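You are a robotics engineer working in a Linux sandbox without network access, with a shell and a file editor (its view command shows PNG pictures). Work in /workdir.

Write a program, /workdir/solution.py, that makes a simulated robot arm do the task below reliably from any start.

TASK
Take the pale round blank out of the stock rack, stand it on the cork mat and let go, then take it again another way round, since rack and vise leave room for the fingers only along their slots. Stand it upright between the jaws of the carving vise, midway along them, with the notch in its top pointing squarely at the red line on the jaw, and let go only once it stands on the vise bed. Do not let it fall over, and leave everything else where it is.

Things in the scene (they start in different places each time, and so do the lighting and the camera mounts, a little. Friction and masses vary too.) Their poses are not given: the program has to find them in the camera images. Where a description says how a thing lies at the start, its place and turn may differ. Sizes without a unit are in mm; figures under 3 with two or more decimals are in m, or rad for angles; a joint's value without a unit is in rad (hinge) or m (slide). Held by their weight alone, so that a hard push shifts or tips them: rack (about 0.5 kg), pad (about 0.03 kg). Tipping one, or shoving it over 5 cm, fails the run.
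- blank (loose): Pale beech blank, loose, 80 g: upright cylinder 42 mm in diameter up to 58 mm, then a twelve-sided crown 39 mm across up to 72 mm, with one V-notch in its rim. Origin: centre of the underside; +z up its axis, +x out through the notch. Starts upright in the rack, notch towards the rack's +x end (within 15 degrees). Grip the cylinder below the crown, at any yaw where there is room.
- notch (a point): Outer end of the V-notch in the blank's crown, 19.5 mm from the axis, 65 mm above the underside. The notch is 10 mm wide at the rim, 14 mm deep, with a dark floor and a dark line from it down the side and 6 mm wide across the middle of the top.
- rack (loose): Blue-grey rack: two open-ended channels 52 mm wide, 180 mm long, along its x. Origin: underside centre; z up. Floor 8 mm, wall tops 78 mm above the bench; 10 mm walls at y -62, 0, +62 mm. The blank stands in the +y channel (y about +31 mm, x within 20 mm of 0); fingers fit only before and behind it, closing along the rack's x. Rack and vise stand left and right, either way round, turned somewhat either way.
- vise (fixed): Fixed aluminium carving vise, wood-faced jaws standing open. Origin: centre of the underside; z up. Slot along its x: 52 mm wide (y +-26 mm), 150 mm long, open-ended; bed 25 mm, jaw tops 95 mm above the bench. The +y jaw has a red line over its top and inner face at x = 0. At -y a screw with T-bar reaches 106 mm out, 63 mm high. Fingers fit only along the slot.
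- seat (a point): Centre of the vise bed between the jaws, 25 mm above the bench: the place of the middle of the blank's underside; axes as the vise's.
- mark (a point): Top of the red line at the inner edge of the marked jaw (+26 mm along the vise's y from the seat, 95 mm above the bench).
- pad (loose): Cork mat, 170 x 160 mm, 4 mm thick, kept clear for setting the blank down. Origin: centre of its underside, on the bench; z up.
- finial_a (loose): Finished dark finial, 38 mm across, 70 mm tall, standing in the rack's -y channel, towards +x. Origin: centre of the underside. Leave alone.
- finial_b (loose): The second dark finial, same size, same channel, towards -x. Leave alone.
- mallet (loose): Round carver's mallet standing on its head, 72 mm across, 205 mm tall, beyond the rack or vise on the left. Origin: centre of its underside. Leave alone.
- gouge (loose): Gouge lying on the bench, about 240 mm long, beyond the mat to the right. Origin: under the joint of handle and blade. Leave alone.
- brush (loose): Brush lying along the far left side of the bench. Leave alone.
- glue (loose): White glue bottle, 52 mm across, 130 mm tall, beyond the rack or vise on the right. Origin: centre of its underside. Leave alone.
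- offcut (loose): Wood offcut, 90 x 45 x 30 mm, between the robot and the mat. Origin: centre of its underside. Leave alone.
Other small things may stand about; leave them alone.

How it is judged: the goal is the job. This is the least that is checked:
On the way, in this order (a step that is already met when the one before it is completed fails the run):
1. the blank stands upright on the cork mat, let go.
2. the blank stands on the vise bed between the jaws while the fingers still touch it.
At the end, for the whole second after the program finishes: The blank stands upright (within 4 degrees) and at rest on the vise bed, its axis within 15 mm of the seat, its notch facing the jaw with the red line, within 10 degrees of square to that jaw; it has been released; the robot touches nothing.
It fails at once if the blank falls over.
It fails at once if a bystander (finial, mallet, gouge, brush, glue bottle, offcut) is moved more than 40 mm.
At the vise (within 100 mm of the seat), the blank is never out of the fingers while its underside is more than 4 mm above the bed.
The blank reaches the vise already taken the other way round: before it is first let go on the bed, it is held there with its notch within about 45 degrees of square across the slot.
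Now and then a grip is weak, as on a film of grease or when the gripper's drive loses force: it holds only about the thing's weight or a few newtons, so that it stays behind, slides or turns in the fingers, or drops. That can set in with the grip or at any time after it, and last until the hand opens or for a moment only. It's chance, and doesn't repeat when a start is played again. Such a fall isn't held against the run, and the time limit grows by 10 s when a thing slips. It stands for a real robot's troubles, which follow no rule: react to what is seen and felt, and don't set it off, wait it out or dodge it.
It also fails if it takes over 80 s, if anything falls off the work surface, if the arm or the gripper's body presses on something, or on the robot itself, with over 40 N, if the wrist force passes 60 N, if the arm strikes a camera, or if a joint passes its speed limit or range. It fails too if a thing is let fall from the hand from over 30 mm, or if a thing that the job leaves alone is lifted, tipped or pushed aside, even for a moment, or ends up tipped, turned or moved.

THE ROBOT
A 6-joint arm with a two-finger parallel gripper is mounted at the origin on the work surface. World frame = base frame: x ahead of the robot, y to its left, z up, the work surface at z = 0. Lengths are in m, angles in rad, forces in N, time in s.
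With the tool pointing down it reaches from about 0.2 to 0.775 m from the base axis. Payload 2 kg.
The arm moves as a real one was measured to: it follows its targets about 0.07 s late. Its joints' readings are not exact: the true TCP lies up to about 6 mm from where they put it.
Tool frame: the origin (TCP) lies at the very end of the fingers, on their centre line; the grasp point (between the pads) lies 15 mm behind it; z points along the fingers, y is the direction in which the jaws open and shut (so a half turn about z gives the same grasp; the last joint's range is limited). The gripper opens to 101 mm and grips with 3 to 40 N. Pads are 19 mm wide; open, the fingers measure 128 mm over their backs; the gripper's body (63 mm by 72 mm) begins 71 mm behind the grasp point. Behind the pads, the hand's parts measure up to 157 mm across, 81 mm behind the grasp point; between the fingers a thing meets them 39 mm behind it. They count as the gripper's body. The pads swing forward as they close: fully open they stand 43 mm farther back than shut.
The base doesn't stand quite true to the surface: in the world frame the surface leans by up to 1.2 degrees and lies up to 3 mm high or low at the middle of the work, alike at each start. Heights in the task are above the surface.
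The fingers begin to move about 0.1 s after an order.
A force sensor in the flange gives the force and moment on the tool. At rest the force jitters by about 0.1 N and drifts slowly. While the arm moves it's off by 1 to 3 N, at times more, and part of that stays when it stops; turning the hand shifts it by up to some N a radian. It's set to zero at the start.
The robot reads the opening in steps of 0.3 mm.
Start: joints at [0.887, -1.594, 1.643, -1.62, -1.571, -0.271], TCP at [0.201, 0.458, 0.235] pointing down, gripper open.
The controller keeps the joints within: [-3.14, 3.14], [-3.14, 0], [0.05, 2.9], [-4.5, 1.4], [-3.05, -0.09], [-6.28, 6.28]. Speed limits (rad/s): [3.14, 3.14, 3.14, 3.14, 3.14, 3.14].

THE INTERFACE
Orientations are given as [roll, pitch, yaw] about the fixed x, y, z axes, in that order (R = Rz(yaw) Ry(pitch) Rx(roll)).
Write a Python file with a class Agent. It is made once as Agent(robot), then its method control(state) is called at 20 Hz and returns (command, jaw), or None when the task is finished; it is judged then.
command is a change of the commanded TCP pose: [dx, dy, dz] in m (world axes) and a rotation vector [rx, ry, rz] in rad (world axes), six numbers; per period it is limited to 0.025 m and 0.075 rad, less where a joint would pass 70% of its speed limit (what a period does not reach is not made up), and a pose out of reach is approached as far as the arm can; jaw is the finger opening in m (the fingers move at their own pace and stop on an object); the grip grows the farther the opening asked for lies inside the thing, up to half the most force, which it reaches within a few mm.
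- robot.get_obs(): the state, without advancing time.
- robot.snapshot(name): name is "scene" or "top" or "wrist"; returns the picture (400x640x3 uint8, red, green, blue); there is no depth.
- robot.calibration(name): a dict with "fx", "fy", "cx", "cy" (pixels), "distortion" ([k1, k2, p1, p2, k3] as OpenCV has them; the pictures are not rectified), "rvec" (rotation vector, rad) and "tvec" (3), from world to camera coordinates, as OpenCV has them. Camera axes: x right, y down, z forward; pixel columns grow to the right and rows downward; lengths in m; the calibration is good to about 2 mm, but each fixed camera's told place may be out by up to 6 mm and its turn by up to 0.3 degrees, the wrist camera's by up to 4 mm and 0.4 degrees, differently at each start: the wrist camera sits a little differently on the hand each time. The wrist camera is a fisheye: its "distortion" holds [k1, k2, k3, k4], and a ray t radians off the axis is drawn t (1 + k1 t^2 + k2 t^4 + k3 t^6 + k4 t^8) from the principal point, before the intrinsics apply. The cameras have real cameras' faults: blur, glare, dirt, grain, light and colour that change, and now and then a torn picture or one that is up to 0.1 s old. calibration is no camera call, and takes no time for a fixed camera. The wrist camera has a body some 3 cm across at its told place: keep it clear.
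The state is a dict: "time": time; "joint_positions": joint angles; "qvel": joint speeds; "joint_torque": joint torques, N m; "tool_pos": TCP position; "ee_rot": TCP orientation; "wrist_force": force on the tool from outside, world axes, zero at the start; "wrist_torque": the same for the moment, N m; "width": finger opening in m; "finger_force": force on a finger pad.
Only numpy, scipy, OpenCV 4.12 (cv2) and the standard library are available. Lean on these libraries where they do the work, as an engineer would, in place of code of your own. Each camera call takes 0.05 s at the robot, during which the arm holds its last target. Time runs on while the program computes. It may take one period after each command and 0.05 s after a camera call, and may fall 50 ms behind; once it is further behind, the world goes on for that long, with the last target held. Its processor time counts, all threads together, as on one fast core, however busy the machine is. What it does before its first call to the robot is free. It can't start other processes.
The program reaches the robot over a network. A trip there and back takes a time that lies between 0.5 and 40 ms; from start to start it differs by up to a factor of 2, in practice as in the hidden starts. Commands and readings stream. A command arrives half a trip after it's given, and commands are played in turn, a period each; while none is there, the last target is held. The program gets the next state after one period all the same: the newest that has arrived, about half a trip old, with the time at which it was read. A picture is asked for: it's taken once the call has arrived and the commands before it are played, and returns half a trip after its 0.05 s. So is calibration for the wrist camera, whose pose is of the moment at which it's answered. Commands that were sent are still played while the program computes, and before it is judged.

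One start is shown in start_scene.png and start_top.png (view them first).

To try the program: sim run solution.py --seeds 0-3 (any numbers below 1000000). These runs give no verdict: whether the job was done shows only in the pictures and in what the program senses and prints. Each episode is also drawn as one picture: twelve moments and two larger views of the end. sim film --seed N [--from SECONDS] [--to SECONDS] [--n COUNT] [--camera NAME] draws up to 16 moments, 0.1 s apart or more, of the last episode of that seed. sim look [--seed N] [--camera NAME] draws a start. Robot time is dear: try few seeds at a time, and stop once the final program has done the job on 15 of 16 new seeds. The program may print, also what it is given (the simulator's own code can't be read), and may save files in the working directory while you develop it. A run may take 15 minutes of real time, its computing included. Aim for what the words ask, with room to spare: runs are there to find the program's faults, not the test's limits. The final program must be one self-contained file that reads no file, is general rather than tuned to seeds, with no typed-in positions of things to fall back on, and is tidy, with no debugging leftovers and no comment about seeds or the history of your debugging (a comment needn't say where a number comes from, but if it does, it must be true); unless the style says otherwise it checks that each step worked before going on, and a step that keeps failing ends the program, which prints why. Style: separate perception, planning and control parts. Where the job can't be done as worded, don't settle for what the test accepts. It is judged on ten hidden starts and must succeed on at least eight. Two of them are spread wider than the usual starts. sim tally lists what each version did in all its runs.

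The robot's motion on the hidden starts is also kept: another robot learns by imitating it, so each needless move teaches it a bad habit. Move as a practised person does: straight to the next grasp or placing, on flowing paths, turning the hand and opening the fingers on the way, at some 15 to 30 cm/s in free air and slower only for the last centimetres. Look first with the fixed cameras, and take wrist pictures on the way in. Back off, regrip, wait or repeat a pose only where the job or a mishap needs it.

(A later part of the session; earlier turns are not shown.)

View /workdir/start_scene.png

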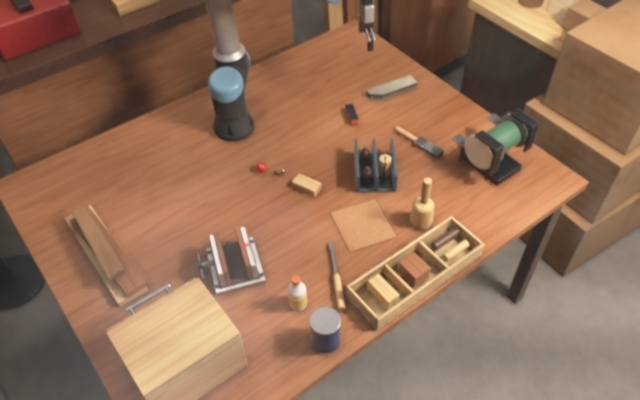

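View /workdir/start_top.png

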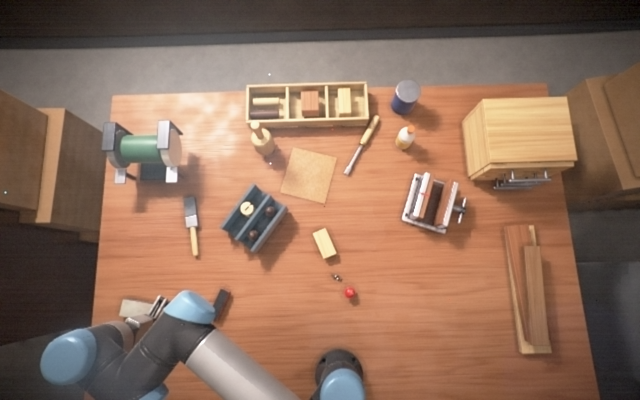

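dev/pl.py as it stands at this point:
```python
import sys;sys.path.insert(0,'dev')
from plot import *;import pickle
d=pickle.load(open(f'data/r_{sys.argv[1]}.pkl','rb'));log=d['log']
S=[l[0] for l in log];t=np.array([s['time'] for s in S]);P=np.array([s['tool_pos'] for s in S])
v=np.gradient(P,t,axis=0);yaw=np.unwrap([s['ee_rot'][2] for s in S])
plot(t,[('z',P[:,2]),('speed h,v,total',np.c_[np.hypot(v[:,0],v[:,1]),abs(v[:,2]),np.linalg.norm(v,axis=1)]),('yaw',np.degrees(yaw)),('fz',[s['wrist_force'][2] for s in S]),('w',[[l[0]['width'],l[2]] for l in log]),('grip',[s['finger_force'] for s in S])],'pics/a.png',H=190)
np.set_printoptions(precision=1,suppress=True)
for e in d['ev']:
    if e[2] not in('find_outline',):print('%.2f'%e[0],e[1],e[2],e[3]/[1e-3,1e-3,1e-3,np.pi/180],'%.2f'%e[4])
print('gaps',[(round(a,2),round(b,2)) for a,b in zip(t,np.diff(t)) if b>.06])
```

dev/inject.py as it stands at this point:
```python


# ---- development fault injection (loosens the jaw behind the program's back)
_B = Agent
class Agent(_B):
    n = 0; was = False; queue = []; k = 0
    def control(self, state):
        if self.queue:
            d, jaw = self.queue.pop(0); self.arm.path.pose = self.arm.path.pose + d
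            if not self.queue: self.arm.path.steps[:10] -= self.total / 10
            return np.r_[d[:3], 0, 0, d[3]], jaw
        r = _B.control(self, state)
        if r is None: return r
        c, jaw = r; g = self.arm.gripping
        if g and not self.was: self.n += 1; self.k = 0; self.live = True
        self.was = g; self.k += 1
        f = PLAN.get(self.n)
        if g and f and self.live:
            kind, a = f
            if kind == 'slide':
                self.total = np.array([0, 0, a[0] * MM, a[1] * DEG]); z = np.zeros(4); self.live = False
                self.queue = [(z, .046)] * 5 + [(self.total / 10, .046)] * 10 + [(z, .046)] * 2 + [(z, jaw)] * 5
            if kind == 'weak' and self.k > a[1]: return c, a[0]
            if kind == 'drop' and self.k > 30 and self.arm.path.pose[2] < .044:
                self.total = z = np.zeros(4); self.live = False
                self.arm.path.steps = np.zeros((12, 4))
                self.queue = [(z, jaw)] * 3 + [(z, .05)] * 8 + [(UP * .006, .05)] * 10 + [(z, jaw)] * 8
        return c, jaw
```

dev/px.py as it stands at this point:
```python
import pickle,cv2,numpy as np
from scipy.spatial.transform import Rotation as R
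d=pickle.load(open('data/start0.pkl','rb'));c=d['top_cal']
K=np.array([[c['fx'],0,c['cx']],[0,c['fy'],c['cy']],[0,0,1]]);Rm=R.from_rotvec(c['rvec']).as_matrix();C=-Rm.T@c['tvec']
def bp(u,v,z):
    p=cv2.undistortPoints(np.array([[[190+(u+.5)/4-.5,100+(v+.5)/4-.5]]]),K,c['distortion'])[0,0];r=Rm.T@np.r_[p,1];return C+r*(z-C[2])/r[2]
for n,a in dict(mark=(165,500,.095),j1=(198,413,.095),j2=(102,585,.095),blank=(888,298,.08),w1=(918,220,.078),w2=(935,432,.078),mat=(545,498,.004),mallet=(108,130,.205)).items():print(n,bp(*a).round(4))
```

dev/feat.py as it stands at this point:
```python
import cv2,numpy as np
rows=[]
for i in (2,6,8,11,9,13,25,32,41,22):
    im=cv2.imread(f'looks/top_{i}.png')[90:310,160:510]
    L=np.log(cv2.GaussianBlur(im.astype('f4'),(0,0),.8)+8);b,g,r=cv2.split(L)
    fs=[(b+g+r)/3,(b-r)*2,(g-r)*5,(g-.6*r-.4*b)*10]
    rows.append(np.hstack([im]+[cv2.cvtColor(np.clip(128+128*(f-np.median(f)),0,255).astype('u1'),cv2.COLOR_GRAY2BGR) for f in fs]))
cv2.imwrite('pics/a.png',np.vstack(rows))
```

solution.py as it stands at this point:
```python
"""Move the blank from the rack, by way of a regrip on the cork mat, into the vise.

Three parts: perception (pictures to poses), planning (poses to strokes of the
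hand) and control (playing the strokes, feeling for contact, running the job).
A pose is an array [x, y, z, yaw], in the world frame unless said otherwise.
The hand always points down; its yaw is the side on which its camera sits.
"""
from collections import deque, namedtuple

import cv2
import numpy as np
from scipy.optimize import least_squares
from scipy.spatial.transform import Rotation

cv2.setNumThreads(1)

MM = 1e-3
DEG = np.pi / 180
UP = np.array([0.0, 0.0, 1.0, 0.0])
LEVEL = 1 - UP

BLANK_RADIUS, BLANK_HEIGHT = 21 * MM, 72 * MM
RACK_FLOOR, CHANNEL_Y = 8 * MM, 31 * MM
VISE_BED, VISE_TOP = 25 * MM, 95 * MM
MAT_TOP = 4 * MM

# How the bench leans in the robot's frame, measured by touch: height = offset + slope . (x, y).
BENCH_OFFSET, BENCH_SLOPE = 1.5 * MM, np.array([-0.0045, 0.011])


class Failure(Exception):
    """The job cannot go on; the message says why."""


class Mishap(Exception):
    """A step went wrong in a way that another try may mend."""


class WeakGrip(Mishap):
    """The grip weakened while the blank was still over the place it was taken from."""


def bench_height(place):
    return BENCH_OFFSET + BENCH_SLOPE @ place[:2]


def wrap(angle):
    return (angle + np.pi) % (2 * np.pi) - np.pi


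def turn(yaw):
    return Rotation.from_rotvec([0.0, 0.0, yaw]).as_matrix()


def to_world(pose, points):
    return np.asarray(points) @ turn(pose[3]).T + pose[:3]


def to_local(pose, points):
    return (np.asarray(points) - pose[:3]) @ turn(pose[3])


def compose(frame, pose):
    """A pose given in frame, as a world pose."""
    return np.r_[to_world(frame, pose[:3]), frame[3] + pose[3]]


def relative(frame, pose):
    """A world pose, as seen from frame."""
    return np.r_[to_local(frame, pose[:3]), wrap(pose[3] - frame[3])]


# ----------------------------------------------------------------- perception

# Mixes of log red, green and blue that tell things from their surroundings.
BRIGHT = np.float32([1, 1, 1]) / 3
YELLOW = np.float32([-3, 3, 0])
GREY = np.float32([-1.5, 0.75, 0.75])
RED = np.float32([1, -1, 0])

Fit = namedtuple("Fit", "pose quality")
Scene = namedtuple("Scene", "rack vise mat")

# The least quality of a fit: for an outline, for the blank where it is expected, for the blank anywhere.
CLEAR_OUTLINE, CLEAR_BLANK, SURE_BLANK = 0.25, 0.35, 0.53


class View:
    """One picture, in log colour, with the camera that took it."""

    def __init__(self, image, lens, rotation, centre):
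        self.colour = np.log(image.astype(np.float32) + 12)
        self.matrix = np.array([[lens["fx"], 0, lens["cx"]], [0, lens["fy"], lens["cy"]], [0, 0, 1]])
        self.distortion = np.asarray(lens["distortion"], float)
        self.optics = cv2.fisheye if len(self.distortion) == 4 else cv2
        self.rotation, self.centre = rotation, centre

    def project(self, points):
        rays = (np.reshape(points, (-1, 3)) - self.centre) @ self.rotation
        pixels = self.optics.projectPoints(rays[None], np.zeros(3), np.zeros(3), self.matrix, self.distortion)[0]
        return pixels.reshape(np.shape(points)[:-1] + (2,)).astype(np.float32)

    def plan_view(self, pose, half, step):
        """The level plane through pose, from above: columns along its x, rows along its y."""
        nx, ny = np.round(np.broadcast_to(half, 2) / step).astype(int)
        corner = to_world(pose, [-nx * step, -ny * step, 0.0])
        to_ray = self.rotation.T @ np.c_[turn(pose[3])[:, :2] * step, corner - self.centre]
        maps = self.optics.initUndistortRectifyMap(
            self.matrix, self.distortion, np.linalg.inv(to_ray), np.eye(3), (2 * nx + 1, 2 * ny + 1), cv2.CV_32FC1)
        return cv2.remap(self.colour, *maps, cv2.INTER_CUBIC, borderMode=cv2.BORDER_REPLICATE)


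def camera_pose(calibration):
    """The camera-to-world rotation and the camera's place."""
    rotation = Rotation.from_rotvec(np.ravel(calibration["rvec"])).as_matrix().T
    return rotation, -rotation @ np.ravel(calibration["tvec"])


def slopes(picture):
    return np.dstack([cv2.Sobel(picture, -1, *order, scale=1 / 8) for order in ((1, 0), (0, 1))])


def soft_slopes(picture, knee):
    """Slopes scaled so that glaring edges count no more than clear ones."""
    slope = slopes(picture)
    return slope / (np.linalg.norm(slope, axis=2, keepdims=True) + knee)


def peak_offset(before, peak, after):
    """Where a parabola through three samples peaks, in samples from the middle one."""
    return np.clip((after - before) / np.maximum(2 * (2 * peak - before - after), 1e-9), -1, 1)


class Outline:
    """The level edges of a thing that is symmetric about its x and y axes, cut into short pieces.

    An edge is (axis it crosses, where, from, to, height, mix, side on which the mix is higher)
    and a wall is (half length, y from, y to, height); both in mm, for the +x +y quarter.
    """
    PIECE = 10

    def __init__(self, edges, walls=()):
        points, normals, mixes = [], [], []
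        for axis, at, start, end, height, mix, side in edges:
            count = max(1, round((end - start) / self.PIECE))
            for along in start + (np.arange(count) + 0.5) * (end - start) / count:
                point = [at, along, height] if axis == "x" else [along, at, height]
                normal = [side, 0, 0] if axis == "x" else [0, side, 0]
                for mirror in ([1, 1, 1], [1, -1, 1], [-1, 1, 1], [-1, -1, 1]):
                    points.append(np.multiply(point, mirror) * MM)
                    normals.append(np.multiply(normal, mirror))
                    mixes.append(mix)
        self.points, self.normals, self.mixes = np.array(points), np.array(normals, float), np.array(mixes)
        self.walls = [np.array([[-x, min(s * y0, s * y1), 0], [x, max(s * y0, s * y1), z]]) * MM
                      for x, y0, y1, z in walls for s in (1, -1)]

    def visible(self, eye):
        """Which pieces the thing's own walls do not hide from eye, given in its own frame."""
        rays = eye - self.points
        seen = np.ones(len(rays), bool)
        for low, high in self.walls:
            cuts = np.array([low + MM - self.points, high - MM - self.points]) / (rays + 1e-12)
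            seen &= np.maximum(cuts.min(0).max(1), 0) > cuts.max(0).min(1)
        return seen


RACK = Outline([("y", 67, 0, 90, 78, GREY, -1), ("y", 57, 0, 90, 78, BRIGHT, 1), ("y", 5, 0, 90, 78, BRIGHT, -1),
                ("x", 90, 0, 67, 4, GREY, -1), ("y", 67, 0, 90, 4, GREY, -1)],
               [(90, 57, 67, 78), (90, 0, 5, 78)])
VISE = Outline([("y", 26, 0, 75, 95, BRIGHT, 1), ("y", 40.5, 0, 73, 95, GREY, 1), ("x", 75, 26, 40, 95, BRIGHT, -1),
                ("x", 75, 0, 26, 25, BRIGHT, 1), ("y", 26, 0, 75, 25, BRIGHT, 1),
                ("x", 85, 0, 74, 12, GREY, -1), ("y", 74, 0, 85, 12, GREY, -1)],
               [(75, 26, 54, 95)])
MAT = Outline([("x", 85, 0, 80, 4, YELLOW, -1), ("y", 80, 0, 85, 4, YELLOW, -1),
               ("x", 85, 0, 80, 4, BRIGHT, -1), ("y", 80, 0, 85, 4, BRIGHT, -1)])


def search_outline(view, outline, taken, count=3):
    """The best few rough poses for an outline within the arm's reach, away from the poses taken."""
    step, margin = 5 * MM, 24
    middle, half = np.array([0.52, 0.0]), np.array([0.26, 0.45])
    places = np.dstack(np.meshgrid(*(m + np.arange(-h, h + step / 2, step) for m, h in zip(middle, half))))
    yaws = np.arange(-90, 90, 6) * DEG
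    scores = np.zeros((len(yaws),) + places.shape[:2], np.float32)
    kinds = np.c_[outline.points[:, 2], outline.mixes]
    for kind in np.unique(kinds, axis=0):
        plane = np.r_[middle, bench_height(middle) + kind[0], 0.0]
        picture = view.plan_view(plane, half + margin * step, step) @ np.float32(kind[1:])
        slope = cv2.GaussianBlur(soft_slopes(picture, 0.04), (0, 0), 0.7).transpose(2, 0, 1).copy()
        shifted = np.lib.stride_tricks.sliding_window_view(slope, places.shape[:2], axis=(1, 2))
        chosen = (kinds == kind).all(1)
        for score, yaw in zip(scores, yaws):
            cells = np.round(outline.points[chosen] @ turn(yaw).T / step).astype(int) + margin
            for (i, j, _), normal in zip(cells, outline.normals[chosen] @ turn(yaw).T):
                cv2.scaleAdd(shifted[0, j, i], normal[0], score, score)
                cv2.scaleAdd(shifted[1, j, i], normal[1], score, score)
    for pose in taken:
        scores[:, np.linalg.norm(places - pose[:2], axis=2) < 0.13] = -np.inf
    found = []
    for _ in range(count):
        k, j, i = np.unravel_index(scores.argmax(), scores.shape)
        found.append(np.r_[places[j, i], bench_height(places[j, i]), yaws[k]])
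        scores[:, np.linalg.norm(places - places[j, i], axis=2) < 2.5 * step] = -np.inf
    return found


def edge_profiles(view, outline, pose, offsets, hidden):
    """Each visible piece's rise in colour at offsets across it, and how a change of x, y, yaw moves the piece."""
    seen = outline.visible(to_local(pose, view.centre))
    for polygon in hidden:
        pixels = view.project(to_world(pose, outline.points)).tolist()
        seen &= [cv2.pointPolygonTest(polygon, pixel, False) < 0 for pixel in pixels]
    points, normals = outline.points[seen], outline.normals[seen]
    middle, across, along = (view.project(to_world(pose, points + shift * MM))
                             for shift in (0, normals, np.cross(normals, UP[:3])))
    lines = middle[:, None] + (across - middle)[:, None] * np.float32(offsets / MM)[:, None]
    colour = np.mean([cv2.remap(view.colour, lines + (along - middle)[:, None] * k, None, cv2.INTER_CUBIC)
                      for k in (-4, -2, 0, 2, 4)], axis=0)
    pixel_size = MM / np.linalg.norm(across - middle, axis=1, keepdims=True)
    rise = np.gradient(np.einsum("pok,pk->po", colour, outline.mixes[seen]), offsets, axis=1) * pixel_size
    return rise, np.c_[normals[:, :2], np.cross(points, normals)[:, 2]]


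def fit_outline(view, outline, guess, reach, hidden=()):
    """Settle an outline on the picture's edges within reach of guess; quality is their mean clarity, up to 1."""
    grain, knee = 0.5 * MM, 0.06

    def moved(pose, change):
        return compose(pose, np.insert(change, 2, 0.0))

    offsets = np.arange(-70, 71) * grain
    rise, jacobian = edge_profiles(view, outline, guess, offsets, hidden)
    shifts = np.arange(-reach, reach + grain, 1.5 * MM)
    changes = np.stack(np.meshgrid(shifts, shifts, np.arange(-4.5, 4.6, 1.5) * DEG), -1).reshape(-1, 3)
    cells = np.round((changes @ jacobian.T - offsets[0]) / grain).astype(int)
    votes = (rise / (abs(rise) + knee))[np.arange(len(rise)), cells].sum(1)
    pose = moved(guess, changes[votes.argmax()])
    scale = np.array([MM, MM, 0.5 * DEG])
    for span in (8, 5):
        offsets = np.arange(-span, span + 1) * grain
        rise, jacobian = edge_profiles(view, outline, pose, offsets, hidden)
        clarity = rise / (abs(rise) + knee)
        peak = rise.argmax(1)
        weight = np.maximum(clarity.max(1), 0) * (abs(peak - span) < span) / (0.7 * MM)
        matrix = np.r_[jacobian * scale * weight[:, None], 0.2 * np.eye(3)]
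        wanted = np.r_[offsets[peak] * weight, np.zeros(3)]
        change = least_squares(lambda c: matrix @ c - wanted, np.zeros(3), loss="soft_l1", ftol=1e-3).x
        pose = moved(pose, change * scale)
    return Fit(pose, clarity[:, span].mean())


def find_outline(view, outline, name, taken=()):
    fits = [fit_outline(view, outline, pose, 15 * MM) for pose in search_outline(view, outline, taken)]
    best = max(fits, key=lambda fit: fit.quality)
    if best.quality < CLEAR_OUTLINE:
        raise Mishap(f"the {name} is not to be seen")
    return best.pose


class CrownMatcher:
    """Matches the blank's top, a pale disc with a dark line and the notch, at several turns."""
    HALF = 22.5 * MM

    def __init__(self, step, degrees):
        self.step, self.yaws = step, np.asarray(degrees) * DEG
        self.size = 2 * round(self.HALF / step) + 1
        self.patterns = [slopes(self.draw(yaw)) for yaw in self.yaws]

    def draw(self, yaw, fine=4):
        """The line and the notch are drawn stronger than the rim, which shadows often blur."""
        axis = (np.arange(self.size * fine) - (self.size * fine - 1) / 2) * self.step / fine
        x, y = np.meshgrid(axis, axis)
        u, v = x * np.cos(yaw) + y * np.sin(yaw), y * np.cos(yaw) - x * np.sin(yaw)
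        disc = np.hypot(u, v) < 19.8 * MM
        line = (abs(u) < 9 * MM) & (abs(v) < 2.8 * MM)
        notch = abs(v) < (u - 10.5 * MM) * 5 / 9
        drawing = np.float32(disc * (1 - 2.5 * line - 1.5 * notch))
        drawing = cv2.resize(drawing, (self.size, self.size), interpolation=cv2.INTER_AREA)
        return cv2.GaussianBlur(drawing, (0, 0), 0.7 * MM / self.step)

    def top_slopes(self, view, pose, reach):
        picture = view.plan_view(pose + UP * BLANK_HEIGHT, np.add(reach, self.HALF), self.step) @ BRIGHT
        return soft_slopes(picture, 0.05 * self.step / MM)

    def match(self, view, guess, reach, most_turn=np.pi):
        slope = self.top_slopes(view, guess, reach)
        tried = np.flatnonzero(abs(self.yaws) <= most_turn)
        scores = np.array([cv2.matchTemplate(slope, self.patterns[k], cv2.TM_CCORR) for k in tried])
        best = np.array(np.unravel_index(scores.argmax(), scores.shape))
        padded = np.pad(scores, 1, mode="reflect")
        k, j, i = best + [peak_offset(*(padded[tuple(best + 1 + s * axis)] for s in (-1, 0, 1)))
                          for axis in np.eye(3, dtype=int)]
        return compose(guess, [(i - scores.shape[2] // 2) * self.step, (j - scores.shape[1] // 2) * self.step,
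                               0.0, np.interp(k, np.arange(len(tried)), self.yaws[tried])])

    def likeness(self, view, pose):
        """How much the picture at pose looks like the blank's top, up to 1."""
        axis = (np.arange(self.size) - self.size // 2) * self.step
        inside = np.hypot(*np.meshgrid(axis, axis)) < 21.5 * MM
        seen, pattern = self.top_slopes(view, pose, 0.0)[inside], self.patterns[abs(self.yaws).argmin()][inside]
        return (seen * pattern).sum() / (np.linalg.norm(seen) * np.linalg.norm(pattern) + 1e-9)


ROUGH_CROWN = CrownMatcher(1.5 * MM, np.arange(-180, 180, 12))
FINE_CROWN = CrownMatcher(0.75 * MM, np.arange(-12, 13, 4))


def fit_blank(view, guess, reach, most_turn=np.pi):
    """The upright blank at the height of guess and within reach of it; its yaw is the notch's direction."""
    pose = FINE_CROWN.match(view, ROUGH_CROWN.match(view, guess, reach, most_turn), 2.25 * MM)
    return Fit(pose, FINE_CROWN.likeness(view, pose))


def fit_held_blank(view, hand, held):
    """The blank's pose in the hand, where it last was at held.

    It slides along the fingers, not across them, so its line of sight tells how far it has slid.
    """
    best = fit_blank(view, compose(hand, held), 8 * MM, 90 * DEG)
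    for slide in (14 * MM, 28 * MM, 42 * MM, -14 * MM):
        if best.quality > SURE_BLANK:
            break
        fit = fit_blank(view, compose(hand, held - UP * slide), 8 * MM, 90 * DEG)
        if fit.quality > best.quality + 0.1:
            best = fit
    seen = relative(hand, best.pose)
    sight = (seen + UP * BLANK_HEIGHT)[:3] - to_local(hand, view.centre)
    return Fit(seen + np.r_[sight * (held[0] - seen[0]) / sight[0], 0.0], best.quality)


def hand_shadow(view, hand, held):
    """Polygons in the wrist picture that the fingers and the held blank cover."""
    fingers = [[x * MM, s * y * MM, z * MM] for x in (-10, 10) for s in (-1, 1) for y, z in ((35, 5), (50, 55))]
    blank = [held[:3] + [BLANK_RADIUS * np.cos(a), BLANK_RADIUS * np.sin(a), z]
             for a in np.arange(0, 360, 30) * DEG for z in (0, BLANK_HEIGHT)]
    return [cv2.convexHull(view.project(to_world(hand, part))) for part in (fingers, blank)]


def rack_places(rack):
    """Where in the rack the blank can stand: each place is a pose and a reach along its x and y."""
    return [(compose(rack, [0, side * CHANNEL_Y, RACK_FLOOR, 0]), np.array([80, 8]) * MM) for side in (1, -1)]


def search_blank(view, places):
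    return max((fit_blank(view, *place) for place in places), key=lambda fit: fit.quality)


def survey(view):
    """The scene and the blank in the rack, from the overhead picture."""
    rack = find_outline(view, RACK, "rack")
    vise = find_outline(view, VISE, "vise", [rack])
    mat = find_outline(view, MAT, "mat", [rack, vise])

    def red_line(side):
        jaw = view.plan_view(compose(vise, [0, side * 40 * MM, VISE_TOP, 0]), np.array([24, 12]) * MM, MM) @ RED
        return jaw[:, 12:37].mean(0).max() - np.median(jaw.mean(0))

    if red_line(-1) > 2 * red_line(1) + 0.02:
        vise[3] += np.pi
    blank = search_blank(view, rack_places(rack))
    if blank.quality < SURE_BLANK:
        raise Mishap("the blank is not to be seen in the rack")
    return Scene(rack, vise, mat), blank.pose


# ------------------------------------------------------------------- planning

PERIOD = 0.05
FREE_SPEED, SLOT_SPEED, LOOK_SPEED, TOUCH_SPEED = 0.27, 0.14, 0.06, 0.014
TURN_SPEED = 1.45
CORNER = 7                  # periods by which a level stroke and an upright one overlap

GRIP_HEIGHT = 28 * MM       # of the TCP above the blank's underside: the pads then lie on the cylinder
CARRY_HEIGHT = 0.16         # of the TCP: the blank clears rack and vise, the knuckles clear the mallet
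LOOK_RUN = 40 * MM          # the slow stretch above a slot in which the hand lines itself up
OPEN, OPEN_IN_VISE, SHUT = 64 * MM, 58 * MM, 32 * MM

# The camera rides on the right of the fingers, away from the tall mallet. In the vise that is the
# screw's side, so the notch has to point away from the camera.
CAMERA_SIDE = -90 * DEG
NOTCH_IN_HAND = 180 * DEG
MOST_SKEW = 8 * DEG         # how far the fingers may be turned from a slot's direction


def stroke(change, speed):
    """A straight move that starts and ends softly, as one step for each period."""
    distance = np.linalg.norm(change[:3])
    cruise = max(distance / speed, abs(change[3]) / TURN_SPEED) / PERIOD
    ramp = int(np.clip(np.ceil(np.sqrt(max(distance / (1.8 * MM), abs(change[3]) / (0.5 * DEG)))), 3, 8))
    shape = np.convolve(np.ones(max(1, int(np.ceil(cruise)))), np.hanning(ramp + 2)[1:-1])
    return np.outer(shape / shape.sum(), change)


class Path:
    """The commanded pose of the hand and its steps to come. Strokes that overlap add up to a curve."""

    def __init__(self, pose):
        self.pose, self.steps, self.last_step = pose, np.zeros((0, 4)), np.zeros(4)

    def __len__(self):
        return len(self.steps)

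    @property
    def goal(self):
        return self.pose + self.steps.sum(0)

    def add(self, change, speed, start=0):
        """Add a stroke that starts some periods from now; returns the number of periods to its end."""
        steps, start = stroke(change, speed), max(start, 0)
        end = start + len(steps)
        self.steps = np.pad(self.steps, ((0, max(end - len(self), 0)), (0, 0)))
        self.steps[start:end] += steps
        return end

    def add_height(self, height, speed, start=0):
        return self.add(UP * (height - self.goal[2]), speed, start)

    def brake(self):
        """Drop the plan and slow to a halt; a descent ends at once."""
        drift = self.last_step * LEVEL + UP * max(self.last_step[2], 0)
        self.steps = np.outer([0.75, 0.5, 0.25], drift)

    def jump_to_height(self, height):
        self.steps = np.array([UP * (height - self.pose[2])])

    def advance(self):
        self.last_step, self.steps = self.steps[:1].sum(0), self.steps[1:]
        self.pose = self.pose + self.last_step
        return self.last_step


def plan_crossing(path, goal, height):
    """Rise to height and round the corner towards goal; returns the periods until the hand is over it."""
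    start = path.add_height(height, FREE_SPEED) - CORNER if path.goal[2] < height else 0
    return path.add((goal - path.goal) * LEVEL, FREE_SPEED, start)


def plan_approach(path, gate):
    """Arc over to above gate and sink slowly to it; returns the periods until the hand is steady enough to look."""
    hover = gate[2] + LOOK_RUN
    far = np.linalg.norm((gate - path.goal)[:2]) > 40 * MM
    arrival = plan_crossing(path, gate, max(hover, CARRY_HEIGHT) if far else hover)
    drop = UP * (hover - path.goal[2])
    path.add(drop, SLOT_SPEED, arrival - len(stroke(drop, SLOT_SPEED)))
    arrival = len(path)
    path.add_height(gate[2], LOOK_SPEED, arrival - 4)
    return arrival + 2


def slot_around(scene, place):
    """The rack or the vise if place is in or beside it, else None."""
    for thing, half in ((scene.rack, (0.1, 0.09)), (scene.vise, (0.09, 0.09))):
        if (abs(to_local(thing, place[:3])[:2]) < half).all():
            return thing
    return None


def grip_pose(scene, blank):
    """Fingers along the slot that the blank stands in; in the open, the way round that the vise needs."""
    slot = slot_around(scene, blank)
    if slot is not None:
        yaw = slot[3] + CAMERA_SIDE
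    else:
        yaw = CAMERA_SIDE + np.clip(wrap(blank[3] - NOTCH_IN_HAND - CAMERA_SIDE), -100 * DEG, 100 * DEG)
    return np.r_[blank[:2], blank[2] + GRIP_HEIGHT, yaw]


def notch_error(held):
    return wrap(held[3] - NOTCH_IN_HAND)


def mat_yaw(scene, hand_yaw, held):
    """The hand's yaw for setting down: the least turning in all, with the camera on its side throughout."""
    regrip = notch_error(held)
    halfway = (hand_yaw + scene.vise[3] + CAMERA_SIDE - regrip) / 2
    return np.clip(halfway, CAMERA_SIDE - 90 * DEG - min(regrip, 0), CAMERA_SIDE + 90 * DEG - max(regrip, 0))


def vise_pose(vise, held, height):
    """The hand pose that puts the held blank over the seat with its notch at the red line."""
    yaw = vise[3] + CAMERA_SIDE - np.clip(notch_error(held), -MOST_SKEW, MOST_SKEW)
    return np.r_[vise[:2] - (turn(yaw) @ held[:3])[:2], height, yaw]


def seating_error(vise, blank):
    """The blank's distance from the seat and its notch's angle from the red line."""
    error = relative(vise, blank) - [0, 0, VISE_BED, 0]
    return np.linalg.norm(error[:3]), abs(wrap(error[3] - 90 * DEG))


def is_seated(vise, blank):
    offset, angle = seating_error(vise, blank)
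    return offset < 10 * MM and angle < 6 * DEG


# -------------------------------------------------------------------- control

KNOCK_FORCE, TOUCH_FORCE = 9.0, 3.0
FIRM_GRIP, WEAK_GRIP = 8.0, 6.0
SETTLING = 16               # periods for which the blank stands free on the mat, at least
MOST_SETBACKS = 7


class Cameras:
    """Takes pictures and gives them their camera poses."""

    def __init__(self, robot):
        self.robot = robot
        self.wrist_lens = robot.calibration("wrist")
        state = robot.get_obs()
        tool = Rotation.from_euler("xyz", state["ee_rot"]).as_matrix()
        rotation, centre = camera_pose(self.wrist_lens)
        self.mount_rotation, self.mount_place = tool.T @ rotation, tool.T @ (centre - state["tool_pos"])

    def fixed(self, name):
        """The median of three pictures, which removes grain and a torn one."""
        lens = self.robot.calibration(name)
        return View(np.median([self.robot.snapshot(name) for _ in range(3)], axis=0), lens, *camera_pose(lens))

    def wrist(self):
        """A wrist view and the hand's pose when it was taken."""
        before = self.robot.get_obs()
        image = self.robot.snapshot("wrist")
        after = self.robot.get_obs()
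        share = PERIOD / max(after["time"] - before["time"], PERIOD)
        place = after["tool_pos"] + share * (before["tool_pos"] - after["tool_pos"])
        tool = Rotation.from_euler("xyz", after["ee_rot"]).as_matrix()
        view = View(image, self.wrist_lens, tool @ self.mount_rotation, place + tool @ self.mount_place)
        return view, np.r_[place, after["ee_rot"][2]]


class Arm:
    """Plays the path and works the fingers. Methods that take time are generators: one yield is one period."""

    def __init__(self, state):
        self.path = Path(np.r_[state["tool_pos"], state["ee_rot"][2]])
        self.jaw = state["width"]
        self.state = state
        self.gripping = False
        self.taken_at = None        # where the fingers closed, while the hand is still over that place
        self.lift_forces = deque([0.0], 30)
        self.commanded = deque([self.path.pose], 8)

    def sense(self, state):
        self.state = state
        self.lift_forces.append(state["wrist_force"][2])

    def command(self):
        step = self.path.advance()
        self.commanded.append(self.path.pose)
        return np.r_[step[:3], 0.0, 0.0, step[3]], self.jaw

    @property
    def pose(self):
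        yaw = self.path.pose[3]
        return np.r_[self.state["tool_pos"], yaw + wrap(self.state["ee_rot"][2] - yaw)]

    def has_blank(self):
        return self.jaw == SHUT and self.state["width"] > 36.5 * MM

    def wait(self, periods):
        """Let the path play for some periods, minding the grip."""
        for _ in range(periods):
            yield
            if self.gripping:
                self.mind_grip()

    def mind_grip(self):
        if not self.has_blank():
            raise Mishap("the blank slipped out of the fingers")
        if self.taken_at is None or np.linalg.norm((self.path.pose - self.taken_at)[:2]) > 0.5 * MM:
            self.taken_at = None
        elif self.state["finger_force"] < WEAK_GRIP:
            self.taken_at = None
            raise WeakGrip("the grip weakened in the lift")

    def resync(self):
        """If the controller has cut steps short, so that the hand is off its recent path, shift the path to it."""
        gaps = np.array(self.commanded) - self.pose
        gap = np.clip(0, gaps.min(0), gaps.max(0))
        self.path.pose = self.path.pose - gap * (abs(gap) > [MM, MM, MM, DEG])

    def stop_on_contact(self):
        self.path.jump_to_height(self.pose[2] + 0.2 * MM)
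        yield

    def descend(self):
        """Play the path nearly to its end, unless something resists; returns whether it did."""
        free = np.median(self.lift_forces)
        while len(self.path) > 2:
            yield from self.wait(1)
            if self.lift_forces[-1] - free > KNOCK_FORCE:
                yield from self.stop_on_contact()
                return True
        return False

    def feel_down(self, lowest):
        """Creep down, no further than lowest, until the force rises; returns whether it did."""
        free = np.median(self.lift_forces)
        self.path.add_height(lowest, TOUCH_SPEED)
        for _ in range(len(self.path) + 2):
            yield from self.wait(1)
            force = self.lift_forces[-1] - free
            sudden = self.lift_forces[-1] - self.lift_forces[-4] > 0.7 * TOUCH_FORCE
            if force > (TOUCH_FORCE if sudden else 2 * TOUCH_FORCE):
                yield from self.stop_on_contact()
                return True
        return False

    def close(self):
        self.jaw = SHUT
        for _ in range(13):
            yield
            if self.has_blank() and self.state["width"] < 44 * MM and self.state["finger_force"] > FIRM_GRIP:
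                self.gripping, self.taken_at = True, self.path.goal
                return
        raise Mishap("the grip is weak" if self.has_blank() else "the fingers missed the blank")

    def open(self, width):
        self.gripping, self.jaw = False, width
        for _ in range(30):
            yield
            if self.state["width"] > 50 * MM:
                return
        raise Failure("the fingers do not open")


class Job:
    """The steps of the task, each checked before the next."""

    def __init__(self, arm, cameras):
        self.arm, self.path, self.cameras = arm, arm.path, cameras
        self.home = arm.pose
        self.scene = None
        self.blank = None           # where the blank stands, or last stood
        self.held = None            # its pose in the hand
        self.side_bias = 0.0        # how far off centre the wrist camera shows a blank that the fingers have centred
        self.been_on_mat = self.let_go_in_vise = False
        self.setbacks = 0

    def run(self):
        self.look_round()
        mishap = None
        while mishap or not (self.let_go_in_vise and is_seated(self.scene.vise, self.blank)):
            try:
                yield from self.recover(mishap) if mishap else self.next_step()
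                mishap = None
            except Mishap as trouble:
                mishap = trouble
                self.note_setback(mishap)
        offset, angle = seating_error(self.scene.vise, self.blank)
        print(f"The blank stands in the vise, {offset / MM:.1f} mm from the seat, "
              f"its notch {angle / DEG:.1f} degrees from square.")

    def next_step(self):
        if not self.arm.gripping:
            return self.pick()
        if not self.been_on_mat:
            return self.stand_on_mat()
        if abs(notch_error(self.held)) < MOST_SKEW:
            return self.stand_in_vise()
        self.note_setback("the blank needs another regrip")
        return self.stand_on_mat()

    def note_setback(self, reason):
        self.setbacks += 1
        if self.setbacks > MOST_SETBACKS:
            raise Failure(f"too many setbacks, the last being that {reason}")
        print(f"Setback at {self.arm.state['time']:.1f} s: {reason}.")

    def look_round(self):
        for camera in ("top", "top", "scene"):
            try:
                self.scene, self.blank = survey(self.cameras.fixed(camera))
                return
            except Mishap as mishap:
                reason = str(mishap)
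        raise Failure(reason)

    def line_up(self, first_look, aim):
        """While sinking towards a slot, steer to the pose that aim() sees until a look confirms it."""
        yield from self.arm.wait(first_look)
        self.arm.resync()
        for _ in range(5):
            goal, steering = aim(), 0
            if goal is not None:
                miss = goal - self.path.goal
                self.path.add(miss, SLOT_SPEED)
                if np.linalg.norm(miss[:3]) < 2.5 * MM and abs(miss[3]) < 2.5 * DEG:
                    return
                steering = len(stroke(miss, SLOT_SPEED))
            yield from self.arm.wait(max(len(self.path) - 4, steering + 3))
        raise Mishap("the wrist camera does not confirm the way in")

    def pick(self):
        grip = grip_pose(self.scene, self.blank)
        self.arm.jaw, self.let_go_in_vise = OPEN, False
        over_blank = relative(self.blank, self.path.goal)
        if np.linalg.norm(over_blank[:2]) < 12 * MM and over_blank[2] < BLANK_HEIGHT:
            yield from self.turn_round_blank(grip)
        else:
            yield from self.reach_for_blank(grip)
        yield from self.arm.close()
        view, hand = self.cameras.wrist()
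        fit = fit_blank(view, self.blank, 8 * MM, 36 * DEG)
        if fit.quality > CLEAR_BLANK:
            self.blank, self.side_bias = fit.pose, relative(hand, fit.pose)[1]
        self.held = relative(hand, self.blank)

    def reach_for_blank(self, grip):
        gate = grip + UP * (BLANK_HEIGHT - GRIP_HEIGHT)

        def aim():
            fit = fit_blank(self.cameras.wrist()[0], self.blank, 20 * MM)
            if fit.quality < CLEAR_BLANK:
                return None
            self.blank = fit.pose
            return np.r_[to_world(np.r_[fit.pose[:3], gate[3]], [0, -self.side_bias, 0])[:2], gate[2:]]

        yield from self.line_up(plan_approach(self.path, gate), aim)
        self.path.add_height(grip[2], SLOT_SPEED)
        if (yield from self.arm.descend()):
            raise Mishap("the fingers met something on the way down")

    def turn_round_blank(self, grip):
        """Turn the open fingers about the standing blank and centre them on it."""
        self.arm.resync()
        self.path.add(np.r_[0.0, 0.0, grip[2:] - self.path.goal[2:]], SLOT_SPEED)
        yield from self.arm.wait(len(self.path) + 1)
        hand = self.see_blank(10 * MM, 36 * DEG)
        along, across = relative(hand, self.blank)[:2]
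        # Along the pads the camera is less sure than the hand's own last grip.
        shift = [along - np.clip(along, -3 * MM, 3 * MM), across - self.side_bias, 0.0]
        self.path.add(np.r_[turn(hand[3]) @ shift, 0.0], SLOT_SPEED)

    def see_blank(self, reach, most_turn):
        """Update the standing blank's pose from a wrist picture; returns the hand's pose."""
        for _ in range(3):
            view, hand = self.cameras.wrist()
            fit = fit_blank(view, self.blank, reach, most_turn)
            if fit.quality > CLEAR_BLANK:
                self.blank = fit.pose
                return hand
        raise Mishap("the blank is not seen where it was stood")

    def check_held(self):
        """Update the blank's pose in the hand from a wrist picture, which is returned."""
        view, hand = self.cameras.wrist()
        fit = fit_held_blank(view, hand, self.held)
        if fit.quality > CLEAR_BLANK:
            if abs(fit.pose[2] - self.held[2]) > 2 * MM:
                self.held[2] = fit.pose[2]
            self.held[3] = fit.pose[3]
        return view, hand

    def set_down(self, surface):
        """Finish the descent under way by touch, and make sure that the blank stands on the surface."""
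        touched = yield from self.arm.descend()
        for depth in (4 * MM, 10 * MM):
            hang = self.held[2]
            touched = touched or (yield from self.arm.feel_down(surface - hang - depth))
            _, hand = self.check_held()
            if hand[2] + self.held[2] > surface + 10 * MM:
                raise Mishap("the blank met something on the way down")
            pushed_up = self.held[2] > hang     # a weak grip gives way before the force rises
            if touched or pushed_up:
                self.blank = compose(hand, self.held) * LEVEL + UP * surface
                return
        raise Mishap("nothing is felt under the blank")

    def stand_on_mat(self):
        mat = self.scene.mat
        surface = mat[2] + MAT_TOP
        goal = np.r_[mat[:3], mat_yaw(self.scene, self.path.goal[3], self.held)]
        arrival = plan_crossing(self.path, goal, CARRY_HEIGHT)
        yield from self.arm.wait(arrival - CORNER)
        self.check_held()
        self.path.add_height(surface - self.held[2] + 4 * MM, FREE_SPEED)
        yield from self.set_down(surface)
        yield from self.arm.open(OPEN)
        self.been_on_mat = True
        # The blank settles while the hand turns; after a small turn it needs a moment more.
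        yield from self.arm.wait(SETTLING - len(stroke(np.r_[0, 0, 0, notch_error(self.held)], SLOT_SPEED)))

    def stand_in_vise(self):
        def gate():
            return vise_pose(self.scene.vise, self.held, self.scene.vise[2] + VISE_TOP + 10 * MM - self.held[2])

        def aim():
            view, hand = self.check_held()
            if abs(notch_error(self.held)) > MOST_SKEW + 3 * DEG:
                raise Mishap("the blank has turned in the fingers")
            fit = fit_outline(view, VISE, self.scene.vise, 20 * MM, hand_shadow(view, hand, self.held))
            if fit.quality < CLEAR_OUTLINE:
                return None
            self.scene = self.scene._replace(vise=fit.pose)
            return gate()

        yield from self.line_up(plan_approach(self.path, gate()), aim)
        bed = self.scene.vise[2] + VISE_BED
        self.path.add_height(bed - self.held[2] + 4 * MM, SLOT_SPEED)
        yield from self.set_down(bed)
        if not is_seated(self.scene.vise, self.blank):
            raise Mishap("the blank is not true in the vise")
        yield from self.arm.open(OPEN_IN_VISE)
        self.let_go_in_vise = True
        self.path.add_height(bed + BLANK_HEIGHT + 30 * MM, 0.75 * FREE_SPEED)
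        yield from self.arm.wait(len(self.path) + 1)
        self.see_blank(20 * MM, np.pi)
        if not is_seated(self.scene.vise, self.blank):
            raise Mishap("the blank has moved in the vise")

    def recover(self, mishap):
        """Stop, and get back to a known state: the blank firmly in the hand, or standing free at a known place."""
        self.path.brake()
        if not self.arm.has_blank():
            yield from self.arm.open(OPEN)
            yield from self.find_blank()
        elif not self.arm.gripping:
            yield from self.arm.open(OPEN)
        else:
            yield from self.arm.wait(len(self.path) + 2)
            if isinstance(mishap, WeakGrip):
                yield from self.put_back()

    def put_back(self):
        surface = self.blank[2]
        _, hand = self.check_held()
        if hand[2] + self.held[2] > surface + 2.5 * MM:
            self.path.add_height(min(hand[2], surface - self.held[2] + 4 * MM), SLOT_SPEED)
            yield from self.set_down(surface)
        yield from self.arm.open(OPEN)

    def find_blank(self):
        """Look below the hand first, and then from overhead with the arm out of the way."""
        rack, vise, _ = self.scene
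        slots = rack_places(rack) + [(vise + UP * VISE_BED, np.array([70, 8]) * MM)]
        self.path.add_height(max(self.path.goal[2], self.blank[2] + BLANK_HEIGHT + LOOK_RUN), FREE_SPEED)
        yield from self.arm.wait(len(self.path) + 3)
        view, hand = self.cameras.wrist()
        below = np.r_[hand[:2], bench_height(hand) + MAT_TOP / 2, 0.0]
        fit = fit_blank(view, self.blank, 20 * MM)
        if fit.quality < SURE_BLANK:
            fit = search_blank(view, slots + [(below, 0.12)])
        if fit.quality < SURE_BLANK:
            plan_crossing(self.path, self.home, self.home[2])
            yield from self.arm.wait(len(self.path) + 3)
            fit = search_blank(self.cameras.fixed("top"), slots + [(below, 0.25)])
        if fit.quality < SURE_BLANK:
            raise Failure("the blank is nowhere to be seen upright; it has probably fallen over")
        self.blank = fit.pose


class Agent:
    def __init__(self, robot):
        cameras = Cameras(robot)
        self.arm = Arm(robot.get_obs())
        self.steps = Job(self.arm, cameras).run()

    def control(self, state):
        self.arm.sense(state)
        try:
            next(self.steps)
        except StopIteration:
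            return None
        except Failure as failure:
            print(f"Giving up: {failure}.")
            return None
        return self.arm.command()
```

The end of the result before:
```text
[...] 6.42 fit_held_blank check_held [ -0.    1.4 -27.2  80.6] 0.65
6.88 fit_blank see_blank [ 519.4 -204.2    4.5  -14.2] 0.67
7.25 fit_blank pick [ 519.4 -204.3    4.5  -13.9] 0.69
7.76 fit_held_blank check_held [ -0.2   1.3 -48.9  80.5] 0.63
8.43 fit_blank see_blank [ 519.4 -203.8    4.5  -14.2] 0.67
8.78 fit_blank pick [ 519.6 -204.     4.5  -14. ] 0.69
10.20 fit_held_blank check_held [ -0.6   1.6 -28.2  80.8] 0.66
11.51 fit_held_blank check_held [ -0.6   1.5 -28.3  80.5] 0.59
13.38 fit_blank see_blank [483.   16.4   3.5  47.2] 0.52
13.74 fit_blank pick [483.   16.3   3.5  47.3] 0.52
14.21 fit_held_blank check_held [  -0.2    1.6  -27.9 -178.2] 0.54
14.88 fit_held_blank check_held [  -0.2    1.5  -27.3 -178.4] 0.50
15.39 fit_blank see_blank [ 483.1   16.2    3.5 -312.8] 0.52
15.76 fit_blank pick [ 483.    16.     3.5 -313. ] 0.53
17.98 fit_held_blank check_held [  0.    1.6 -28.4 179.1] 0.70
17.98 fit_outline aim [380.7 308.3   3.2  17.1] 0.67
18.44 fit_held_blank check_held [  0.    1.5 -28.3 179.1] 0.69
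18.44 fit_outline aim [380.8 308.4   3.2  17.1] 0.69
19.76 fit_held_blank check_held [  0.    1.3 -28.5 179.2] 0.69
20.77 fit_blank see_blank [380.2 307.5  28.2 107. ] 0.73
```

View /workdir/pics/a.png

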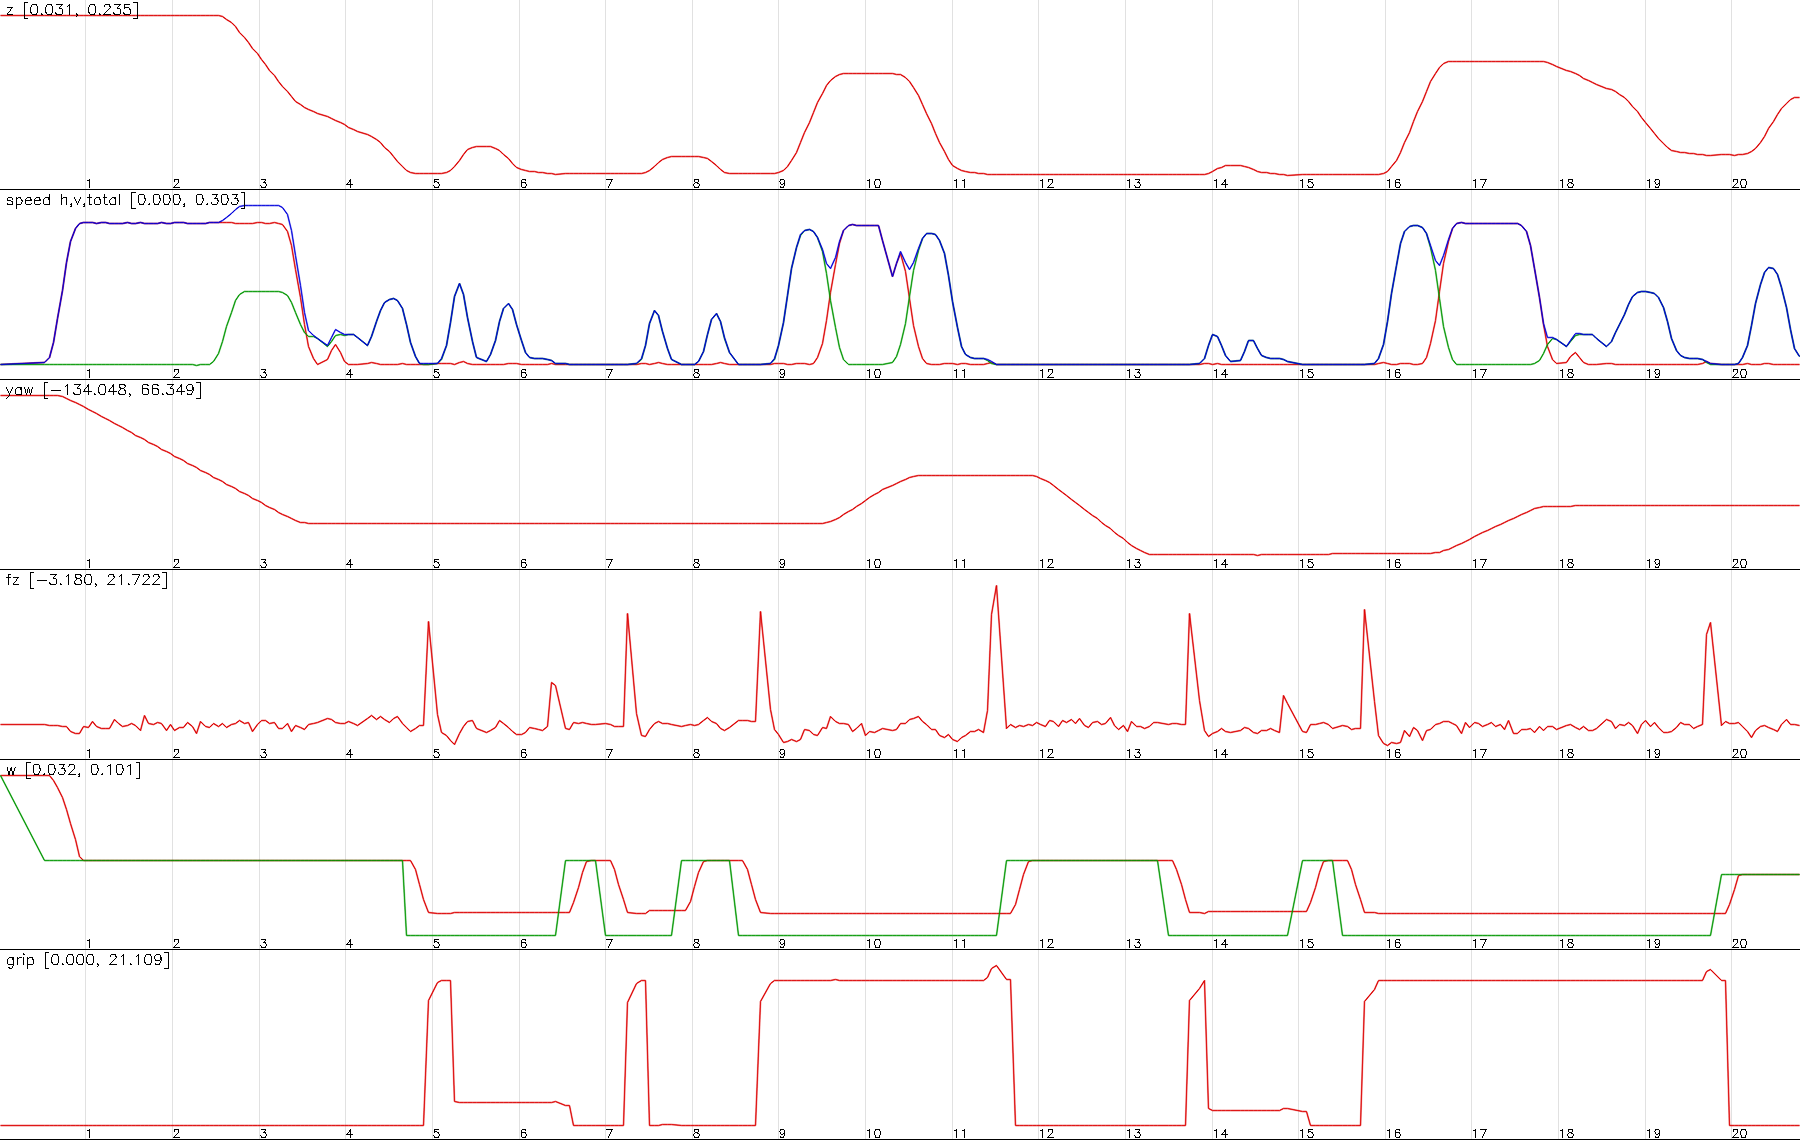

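```bash
cd /workdir; python3 - <<'E'
s=open('solution.py').read()
def rep(a,b):
    global s
    assert s.count(a)==1,(s.count(a),a); s=s.replace(a,b)
a=s.index("    def set_down(self");b=s.index("    def stand_on_mat")
s=s[:a]+'''    def check_near(self, surface, most_gap):
        """Make sure that it is the surface that has stopped the blank; returns the hand's pose."""
        _, hand = self.check_held()
        if hand[2] + self.held[2] > surface + most_gap:
            raise Mishap("the blank met something on the way down")
        return hand

    def set_down(self, surface):
        """Finish the descent under way by touch, and make sure that the blank stands on the surface."""
        if (yield from self.arm.descend()):
            yield from self.arm.wait(4)
            self.check_near(surface, 25 * MM)
        for depth in (4 * MM, 10 * MM):
            hang = self.held[2]
            touched = yield from self.arm.feel_down(surface - hang - depth)
            hand = self.check_near(surface, 8 * MM)
            pushed_up = self.held[2] > hang     # a weak grip gives way before the force rises
            if touched or pushed_up:
                self.blank = compose(hand, self.held) * LEVEL + UP * surface
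                return
        raise Mishap("nothing is felt under the blank")

'''+s[b:]
rep('''        self.been_on_mat = self.let_go_in_vise = False
''','''        self.needs_regrip, self.let_go_in_vise = True, False
''')
rep('''        if not self.been_on_mat:
            return self.stand_on_mat()
        if abs(notch_error(self.held)) < MOST_SKEW:
            return self.stand_in_vise()
        self.note_setback("the blank needs another regrip")
''','''        if self.needs_regrip:
            return self.stand_on_mat()
        if abs(notch_error(self.held)) < MOST_SKEW:
            return self.stand_in_vise()
        self.note_setback("the notch points the wrong way in the fingers")
''')
rep("        self.been_on_mat = True\n","        self.needs_regrip = False\n")
rep('''                yield from self.put_back()
''','''                yield from self.put_back()
            else:
                self.needs_regrip = True    # it may sit askew in the fingers now
''')
rep('''        mat = self.scene.mat
        surface = mat[2] + MAT_TOP
        goal = np.r_[mat[:3], mat_yaw(self.scene, self.path.goal[3], self.held)]
        arrival = plan_crossing(self.path, goal, CARRY_HEIGHT)
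''','''        surface = self.scene.mat[2] + MAT_TOP
        arrival = plan_crossing(self.path, mat_pose(self.scene, self.path.goal[3], self.held), CARRY_HEIGHT)
''')
a=s.index("def mat_yaw");b=s.index("def vise_pose")
s=s[:a]+'''def mat_pose(scene, hand_yaw, held):
    """Where to set down, and the yaw that makes for the least turning with the camera on its side throughout."""
    radius = np.linalg.norm(scene.mat[:2])
    place = scene.mat[:2] * (1 - np.clip(radius - EASY_REACH, 0, 30 * MM) / radius)
    regrip = notch_error(held)
    halfway = (hand_yaw + scene.vise[3] + CAMERA_SIDE - regrip) / 2
    yaw = np.clip(halfway, CAMERA_SIDE - 90 * DEG - min(regrip, 0), CAMERA_SIDE + 90 * DEG - max(regrip, 0))
    return np.r_[place, scene.mat[2], yaw]


'''+s[b:]
rep('''LOOK_RUN = 40''','''EASY_REACH = 0.73           # a mat beyond this is used on its near half
LOOK_RUN = 40''')
rep("np.array([0.52, 0.0]), np.array([0.26, 0.45])","np.array([0.53, 0.0]), np.array([0.27, 0.45])")
rep("the blank firmly in the hand, or standing free at a known place","the blank in the hand, or standing free at a known place")
open('solution.py','w').write(s)
s=open('dev/inject.py').read()
s=s.replace("            if kind == 'drop'","""            if kind == 'unseen' and self.k == 1:      # make the program believe the surface is lower, so that it lands early
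                j = REC['job']; self.live = False; f0 = j.set_down
                def early(surface):
                    j.set_down = f0; j.path.add(UP * -a * MM, FREE_SPEED); return f0(surface)
                j.set_down = early
            if kind == 'drop'""")
open('dev/inject.py','w').write(s)
E
python3 -m pyflakes solution.py 2>/dev/null; awk 'length>120' solution.py
cat > dev/t6.py <<'E'
import sys,pickle,time,glob;sys.path.insert(0,'.')
from solution import *
cal=pickle.load(open('data/start0.pkl','rb'))['top_cal'];Q=[]
for i in range(2,71):
    im=cv2.imread(f'looks/top_{i}.png');v=View(im[...,::-1],cal,*camera_pose(cal));s,b=survey(v)
    assert abs(s.vise[3])<1 and abs(s.mat[1])<.2 and abs(relative(s.rack,b)[1]-.031)<.006
    if i<14:
        t=time.process_time();f=search_blank(v,[(np.r_[s.mat[:2],0,0],.25)]);Q.append((round(float(f.quality),2),round(float(np.linalg.norm((f.pose-b)[:2])),3),round(time.process_time()-t,2)))
print(Q)
E
OPENBLAS_NUM_THREADS=1 python3 dev/t6.py
(cat solution.py dev/tail.py dev/inject.py; echo "PLAN = {1:('unseen',8),2:('unseen',8)}") > dev/inj_a.py;  sim run dev/inj_a.py --seeds 8 | grep -v drawn; python3 dev/pl.py 481_017 | grep -v "fit_blank fit_held\|gaps"
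```

```text
[(0.68, 0.002, 0.42), (0.4, 0.456, 0.39), (0.47, 0.515, 0.35), (0.7, 0.003, 0.34), (0.49, 0.575, 0.34), (0.42, 0.566, 0.34), (0.67, 0.001, 0.36), (0.48, 0.554, 0.39), (0.69, 0.001, 0.35), (0.69, 0.001, 0.43), (0.7, 0.002, 0.32), (0.47, 0.562, 0.32)]
seed 8: ran (15.48 s, 0.3 s of it while the program computed)
  peaks (forces smoothed over 0.04 s; joint_speed as a share of its limit): {'wrist_N': 40.73, 'joint_speed': 0.46}
  printed:
    The blank stands in the vise, 0.6 mm from the seat, its notch 0.2 degrees from square.
    481_017 looks 11 min q ['0.48', '0.58', '0.67'] held [-0.2, 1.5, -28.0, -179.8]
1 run
0.01 fit_blank <genexpr> [ 520.4 -208.9    4.5  -13.7] 0.68
0.01 fit_blank <genexpr> [ 509.1 -275.5    4.5 -181.5] 0.25
3.70 fit_blank aim [ 517.6 -204.3    4.5  -14. ] 0.70
4.16 fit_blank aim [ 517.8 -204.4    4.5  -14. ] 0.69
4.97 fit_blank pick [ 519.2 -204.5    4.5  -14.1] 0.68
6.38 fit_held_blank check_held [ -0.    1.6 -28.1  80.7] 0.67
7.30 fit_held_blank check_held [ -0.    1.5 -26.6  80.9] 0.58
9.16 fit_blank see_blank [482.8  17.    3.5  47.6] 0.48
9.53 fit_blank pick [482.6  16.6   3.5  47.3] 0.54
11.73 fit_held_blank check_held [  -0.2    1.6  -28.1 -179.4] 0.70
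11.73 fit_outline aim [381.  308.4   3.2  17.1] 0.67
12.20 fit_held_blank check_held [  -0.2    1.6  -28.2 -179.9] 0.69
12.20 fit_outline aim [380.7 308.5   3.2  17.2] 0.70
13.11 fit_held_blank check_held [  -0.2    1.2  -27.8 -179.8] 0.68
14.12 fit_blank see_blank [ 380.6  307.9   28.2 -252.9] 0.75
```

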